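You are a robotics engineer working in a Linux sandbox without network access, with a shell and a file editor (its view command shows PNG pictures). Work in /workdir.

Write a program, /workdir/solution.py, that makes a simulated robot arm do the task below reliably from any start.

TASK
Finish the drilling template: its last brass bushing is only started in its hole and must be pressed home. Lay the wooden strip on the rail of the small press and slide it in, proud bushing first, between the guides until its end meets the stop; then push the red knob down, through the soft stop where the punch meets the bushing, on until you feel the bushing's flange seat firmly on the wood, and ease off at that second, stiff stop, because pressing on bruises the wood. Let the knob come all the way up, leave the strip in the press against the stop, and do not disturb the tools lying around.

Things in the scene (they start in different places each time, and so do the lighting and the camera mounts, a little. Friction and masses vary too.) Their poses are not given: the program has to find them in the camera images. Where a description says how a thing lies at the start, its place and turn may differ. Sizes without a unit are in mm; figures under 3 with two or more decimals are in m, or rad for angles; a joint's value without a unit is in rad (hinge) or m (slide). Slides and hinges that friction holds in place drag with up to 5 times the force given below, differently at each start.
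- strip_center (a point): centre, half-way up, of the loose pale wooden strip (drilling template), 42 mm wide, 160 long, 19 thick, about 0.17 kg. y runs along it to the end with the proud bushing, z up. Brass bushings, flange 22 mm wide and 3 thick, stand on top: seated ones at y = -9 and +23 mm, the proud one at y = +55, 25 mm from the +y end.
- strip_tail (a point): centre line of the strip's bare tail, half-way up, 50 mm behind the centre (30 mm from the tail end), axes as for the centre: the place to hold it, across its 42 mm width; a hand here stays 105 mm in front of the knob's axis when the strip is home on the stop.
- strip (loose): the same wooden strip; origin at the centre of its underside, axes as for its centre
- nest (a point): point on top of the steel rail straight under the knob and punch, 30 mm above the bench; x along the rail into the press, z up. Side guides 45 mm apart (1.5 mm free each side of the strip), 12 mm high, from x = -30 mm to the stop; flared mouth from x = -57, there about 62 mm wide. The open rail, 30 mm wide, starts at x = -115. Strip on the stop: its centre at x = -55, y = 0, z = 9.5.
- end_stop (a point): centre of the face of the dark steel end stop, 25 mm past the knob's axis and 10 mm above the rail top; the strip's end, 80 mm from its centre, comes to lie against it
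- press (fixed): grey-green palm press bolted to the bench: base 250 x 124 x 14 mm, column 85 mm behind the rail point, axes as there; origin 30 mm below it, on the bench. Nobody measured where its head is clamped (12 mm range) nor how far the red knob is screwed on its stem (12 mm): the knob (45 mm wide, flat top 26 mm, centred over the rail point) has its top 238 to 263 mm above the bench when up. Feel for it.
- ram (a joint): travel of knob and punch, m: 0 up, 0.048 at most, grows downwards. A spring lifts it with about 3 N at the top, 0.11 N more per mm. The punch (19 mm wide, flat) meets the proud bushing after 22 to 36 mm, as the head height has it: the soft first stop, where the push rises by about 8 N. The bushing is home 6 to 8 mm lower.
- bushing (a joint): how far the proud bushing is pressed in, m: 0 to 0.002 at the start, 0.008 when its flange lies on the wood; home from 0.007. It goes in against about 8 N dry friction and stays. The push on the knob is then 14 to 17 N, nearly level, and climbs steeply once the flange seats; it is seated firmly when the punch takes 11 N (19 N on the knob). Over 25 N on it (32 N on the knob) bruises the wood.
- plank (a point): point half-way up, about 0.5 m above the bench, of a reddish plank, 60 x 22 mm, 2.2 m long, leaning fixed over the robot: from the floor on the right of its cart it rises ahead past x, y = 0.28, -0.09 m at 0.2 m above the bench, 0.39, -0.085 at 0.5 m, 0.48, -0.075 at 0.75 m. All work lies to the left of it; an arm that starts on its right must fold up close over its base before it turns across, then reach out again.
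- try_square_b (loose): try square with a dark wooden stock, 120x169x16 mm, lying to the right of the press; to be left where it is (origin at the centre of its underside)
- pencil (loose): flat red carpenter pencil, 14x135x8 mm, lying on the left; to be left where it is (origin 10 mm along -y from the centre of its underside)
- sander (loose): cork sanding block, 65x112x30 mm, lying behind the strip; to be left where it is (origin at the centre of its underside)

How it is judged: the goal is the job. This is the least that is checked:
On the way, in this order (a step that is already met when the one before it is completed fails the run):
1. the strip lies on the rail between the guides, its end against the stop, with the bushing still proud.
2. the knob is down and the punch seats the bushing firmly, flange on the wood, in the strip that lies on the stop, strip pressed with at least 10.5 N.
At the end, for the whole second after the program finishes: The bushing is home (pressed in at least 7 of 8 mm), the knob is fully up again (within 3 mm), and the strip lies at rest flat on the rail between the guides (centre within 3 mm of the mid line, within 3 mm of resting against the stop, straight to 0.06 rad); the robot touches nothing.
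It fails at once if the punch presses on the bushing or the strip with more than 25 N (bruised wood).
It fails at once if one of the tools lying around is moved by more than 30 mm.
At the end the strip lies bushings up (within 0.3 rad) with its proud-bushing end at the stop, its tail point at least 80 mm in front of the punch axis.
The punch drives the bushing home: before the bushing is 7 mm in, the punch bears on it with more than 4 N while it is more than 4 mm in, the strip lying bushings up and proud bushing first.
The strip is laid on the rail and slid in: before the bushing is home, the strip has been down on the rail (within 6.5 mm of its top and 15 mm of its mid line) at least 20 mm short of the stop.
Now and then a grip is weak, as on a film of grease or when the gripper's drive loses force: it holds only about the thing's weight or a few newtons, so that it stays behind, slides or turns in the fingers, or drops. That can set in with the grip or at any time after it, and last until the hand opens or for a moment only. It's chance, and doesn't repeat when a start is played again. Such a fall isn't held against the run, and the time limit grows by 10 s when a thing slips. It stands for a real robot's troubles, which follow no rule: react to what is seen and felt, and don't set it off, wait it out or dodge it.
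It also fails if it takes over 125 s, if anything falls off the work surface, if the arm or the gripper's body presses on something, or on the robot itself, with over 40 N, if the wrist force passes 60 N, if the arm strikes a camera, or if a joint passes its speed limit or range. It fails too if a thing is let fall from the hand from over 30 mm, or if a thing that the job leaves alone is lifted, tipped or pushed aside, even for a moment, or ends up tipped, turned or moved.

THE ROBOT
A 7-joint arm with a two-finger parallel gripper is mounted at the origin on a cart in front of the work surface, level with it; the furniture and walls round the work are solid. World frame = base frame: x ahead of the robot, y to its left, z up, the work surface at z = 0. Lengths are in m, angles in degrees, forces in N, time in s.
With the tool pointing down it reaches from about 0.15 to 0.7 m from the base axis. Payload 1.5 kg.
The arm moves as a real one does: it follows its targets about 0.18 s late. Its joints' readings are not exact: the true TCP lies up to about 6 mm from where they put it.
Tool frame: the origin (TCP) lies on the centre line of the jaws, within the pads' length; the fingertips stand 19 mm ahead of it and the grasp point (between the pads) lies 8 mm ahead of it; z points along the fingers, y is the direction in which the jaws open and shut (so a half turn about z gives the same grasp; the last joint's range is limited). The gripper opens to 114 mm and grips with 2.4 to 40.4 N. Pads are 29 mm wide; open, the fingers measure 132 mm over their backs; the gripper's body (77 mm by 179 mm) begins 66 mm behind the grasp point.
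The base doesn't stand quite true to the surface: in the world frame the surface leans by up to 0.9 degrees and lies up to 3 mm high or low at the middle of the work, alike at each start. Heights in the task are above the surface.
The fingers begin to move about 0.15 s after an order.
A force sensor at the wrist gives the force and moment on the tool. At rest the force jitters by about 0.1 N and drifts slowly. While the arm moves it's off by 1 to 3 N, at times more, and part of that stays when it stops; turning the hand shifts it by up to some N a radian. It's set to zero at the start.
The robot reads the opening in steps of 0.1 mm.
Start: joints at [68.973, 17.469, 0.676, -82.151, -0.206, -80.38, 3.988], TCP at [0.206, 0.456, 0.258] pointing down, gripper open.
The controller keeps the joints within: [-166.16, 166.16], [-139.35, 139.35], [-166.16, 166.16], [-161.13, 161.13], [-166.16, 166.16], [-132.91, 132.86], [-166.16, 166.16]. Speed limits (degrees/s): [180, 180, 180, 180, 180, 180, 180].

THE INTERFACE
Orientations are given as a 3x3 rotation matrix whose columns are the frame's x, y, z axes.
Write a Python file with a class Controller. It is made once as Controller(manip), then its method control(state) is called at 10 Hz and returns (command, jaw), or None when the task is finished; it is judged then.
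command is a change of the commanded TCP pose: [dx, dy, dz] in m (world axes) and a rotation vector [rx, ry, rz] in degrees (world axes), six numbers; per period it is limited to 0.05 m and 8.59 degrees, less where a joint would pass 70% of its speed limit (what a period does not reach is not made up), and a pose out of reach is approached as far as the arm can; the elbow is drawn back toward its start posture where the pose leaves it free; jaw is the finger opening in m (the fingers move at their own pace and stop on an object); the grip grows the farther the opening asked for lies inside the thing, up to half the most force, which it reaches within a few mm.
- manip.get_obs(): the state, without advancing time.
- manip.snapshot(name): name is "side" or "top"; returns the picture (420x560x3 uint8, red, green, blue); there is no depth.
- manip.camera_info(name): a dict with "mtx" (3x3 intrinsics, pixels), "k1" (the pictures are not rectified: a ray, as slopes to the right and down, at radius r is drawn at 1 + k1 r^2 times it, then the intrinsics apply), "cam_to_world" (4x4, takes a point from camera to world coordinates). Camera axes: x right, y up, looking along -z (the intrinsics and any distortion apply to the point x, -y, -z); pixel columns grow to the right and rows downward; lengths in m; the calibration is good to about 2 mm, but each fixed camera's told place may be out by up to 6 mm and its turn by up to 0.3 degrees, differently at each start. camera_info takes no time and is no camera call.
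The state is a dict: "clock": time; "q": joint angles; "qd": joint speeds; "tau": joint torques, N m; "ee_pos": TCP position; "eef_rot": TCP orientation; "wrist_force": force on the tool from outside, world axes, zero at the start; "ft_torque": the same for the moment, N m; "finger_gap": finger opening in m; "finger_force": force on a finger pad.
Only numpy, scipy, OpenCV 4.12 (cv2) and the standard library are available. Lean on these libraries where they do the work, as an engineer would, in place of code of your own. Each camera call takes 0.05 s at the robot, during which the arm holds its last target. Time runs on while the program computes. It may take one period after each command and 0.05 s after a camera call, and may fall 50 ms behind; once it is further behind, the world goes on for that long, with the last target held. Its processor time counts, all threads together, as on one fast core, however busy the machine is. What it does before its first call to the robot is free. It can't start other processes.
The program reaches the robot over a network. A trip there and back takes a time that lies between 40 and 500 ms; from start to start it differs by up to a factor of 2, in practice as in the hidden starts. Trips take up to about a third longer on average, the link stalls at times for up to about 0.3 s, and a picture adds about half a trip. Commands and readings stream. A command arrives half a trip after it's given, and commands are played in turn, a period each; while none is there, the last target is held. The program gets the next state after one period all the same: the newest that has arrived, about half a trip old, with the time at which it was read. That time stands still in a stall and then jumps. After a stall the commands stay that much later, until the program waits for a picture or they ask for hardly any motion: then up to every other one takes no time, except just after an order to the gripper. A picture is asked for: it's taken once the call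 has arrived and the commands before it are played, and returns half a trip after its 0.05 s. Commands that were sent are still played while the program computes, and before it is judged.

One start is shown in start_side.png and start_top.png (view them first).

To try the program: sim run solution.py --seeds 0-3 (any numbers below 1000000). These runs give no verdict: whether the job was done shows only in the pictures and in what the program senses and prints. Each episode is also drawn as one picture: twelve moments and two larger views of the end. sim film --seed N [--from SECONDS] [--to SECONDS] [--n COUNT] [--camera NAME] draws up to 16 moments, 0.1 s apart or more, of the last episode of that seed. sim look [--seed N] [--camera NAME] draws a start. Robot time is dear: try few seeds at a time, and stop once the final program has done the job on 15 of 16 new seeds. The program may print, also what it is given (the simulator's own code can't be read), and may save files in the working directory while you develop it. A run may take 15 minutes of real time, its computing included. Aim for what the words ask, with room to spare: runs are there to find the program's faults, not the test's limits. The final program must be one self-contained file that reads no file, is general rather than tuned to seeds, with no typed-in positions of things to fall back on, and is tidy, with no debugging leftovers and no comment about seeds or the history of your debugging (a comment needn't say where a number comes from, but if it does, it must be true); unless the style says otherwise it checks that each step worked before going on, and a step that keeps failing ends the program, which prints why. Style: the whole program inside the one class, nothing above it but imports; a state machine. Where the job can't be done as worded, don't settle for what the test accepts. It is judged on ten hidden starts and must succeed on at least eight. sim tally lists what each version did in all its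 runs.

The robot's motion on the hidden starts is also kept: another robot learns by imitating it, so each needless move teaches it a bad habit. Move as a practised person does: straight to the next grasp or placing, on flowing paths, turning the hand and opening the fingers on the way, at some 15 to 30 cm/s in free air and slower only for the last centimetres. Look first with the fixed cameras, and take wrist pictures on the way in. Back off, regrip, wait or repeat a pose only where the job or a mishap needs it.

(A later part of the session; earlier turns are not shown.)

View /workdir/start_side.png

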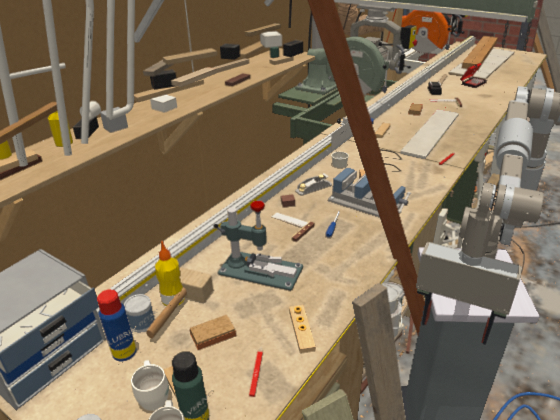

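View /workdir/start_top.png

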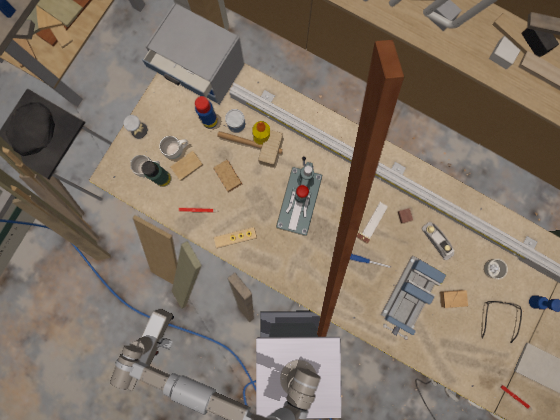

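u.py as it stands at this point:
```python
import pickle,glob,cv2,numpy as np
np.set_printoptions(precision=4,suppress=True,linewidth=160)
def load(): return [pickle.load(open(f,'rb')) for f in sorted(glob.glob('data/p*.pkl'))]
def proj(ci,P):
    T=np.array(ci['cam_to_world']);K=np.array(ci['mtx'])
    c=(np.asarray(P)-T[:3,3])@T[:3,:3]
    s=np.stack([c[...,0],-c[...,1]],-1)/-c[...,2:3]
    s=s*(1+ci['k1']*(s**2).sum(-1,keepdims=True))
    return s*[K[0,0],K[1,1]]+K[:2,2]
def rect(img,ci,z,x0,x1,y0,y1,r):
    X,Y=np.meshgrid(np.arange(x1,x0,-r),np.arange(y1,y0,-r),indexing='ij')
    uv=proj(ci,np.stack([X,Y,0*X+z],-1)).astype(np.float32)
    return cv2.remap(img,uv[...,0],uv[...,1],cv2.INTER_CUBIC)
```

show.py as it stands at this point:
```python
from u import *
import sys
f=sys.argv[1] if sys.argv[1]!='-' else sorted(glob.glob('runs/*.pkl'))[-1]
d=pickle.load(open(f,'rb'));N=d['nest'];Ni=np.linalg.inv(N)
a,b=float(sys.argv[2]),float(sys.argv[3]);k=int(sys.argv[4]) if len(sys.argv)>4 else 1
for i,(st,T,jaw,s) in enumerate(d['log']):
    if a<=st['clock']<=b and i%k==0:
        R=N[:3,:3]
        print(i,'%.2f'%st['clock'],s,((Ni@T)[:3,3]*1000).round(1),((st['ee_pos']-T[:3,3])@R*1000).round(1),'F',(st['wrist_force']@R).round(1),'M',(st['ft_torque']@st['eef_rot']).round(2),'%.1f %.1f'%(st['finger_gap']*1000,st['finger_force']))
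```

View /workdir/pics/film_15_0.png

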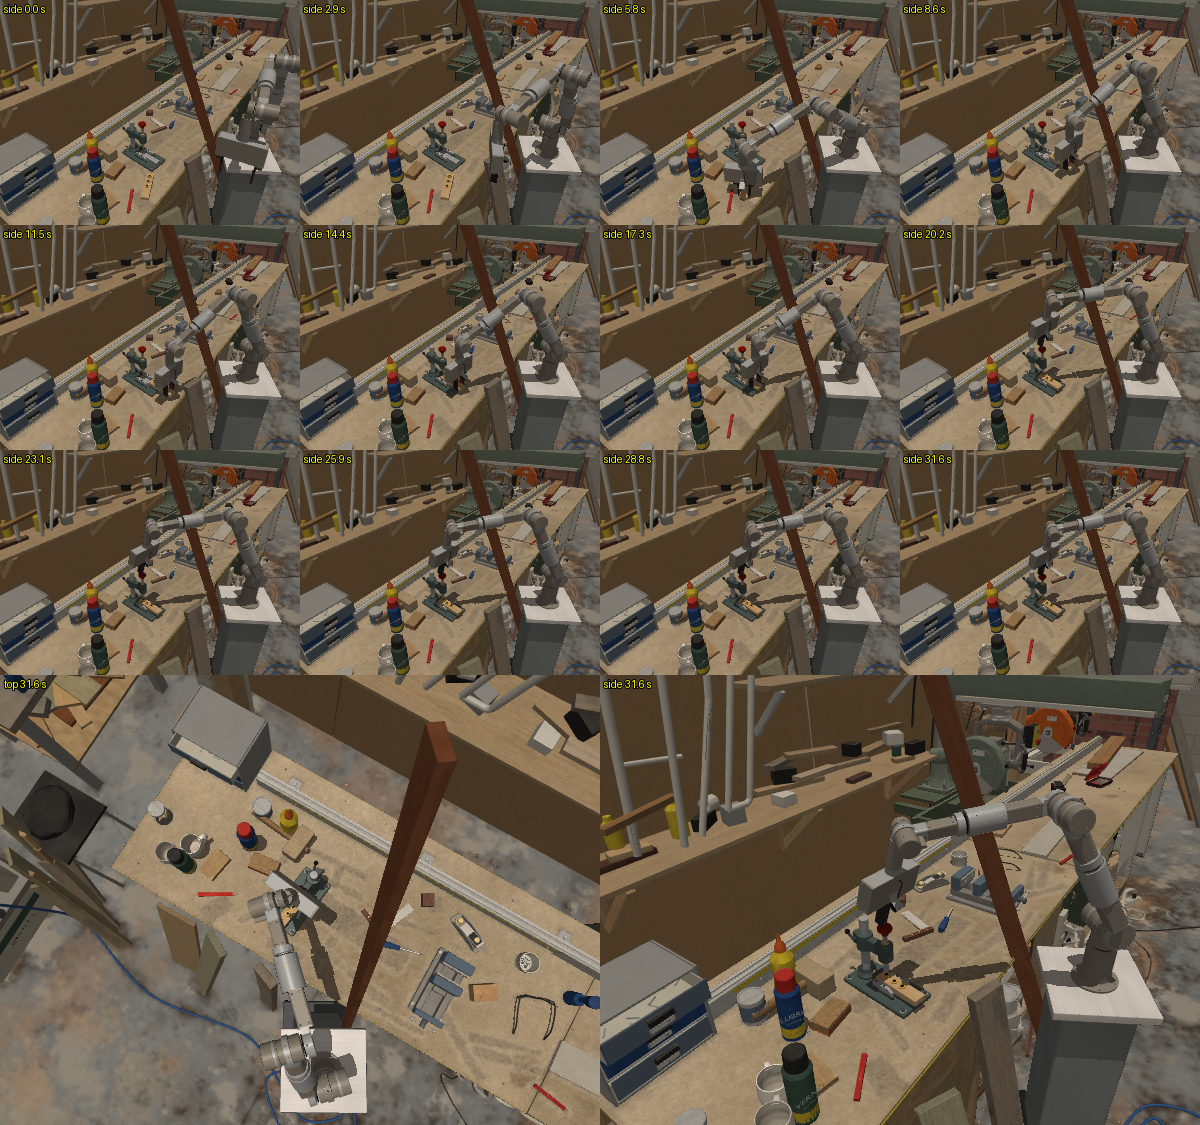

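```bash
cd /workdir; cat > pp.py <<'E'
from u import *
import sys
rows=[]
for f in (sys.argv[1:] or sorted(glob.glob('runs/*.pkl'))[-1:]):
    d=pickle.load(open(f,'rb'));ims=[]
    for s,n,im,st,i in d['pics'][2:]:
        ci=dict(d['lenses'][n]);ci['cam_to_world']=d['frames'][n]
        c=proj(ci,d['nest'][:3,3]-d['nest'][:3,0]*.09).round().astype(int);w=75 if n=='side' else 55
        a=cv2.resize(im[c[1]-w:c[1]+w,c[0]-w:c[0]+w,::-1],(450,450),interpolation=cv2.INTER_CUBIC).copy()
        cv2.putText(a,'%s %.1f'%(s,st['clock']),(5,20),0,.7,(0,255,255),2);ims.append(a)
    while len(ims)%4:ims.append(ims[0]*0)
    rows+=[np.hstack(ims[i:i+4]) for i in range(0,len(ims),4)]
cv2.imwrite('pics/a.png',np.vstack(rows))
E
python3 pp.py
cat > probe3.py <<'E'
import numpy as np
class Controller:
    def __init__(s,m): s.i=0
    def control(s,st):
        s.i+=1; print(s.i,round(st['clock'],2),(st['ee_pos']*1000).round(1),st['eef_rot'][:,2].round(4))
        if s.i>26: return None
        return [0,0,0.0002 if s.i==14 else 0,0,0,0],0.114
E
sim run probe3.py --seeds 0
```

View /workdir/pics/a.png

```text
seed 0: ran (4.08 s)
  peaks (forces smoothed over 0.04 s; joint_speed as a share of its limit): {'wrist_N': 0.1, 'joint_speed': 0.01}
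  printed:
    1 0.0 [202.  455.1 255.5] [-0.0073 -0.0036 -1.    ]
    2 0.0 [202.  455.1 255.5] [-0.0073 -0.0036 -1.    ]
    3 0.06 [202.  455.1 255.5] [-0.0073 -0.0036 -1.    ]
    4 0.17 [202.  455.1 255.5] [-0.0073 -0.0036 -1.    ]
    5 0.27 [202.  455.1 255.5] [-0.0073 -0.0036 -1.    ]
    6 0.36 [202.  455.1 255.5] [-0.0073 -0.0036 -1.    ]
    7 0.46 [202.  455.1 255.5] [-0.0073 -0.0036 -1.    ]
    8 0.58 [202.  455.1 255.5] [-0.0073 -0.0036 -1.    ]
    9 0.67 [202.  455.1 255.5] [-0.0073 -0.0036 -1.    ]
    10 0.78 [202.  455.1 255.5] [-0.0073 -0.0036 -1.    ]
    11 0.86 [202.  455.1 255.5] [-0.0073 -0.0036 -1.    ]
    12 0.94 [202.  455.1 255.5] [-0.0073 -0.0036 -1.    ]
    13 1.08 [202.  455.1 255.5] [-0.0073 -0.0036 -1.    ]
    14 1.18 [202.  455.1 255.5] [-0.0073 -0.0036 -1.    ]
    15 1.27 [202.  455.1 255.5] [-0.0073 -0.0036 -1.    ]
    16 1.36 [202.  455.1 255.5] [-0.0073 -0.0036 -1.    ]
    17 1.48 [202.  455.1 255.5] [-0.0073 -0.0036 -1.    ]
    18 1.58 [202.  455.1 255.5] [-0.0073 -0.0036 -1.    ]
    19 1.65 [202.  455.1 255.5] [-0.0073 -0.0036 -1.    ]
    20 1.75 [202.3 455.  255.6] [-0.006 -0.004 -1.   ]
    21 1.88 [203.  455.  255.9] [-0.0044 -0.0041 -1.    ]
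    22 1.99 [204.2 455.1 256.6] [-0.0026 -0.0028 -1.    ]
    23 2.05 [204.7 455.2 256.9] [-0.002  -0.0023 -1.    ]
    24 2.18 [205.4 455.3 257.3] [-0.0011 -0.0011 -1.    ]
    25 2.27 [205.7 455.4 257.5] [-7.e-04 -7.e-04 -1.e+00]
    26 2.38 [205.9 455.5 257.6] [-4.e-04 -4.e-04 -1.e+00]
    27 2.45 [206.  455.5 257.6] [-3.e-04 -3.e-04 -1.e+00]
seed 0 drawn, picture: /workdir/pics/film_16_0.png
1 run
```

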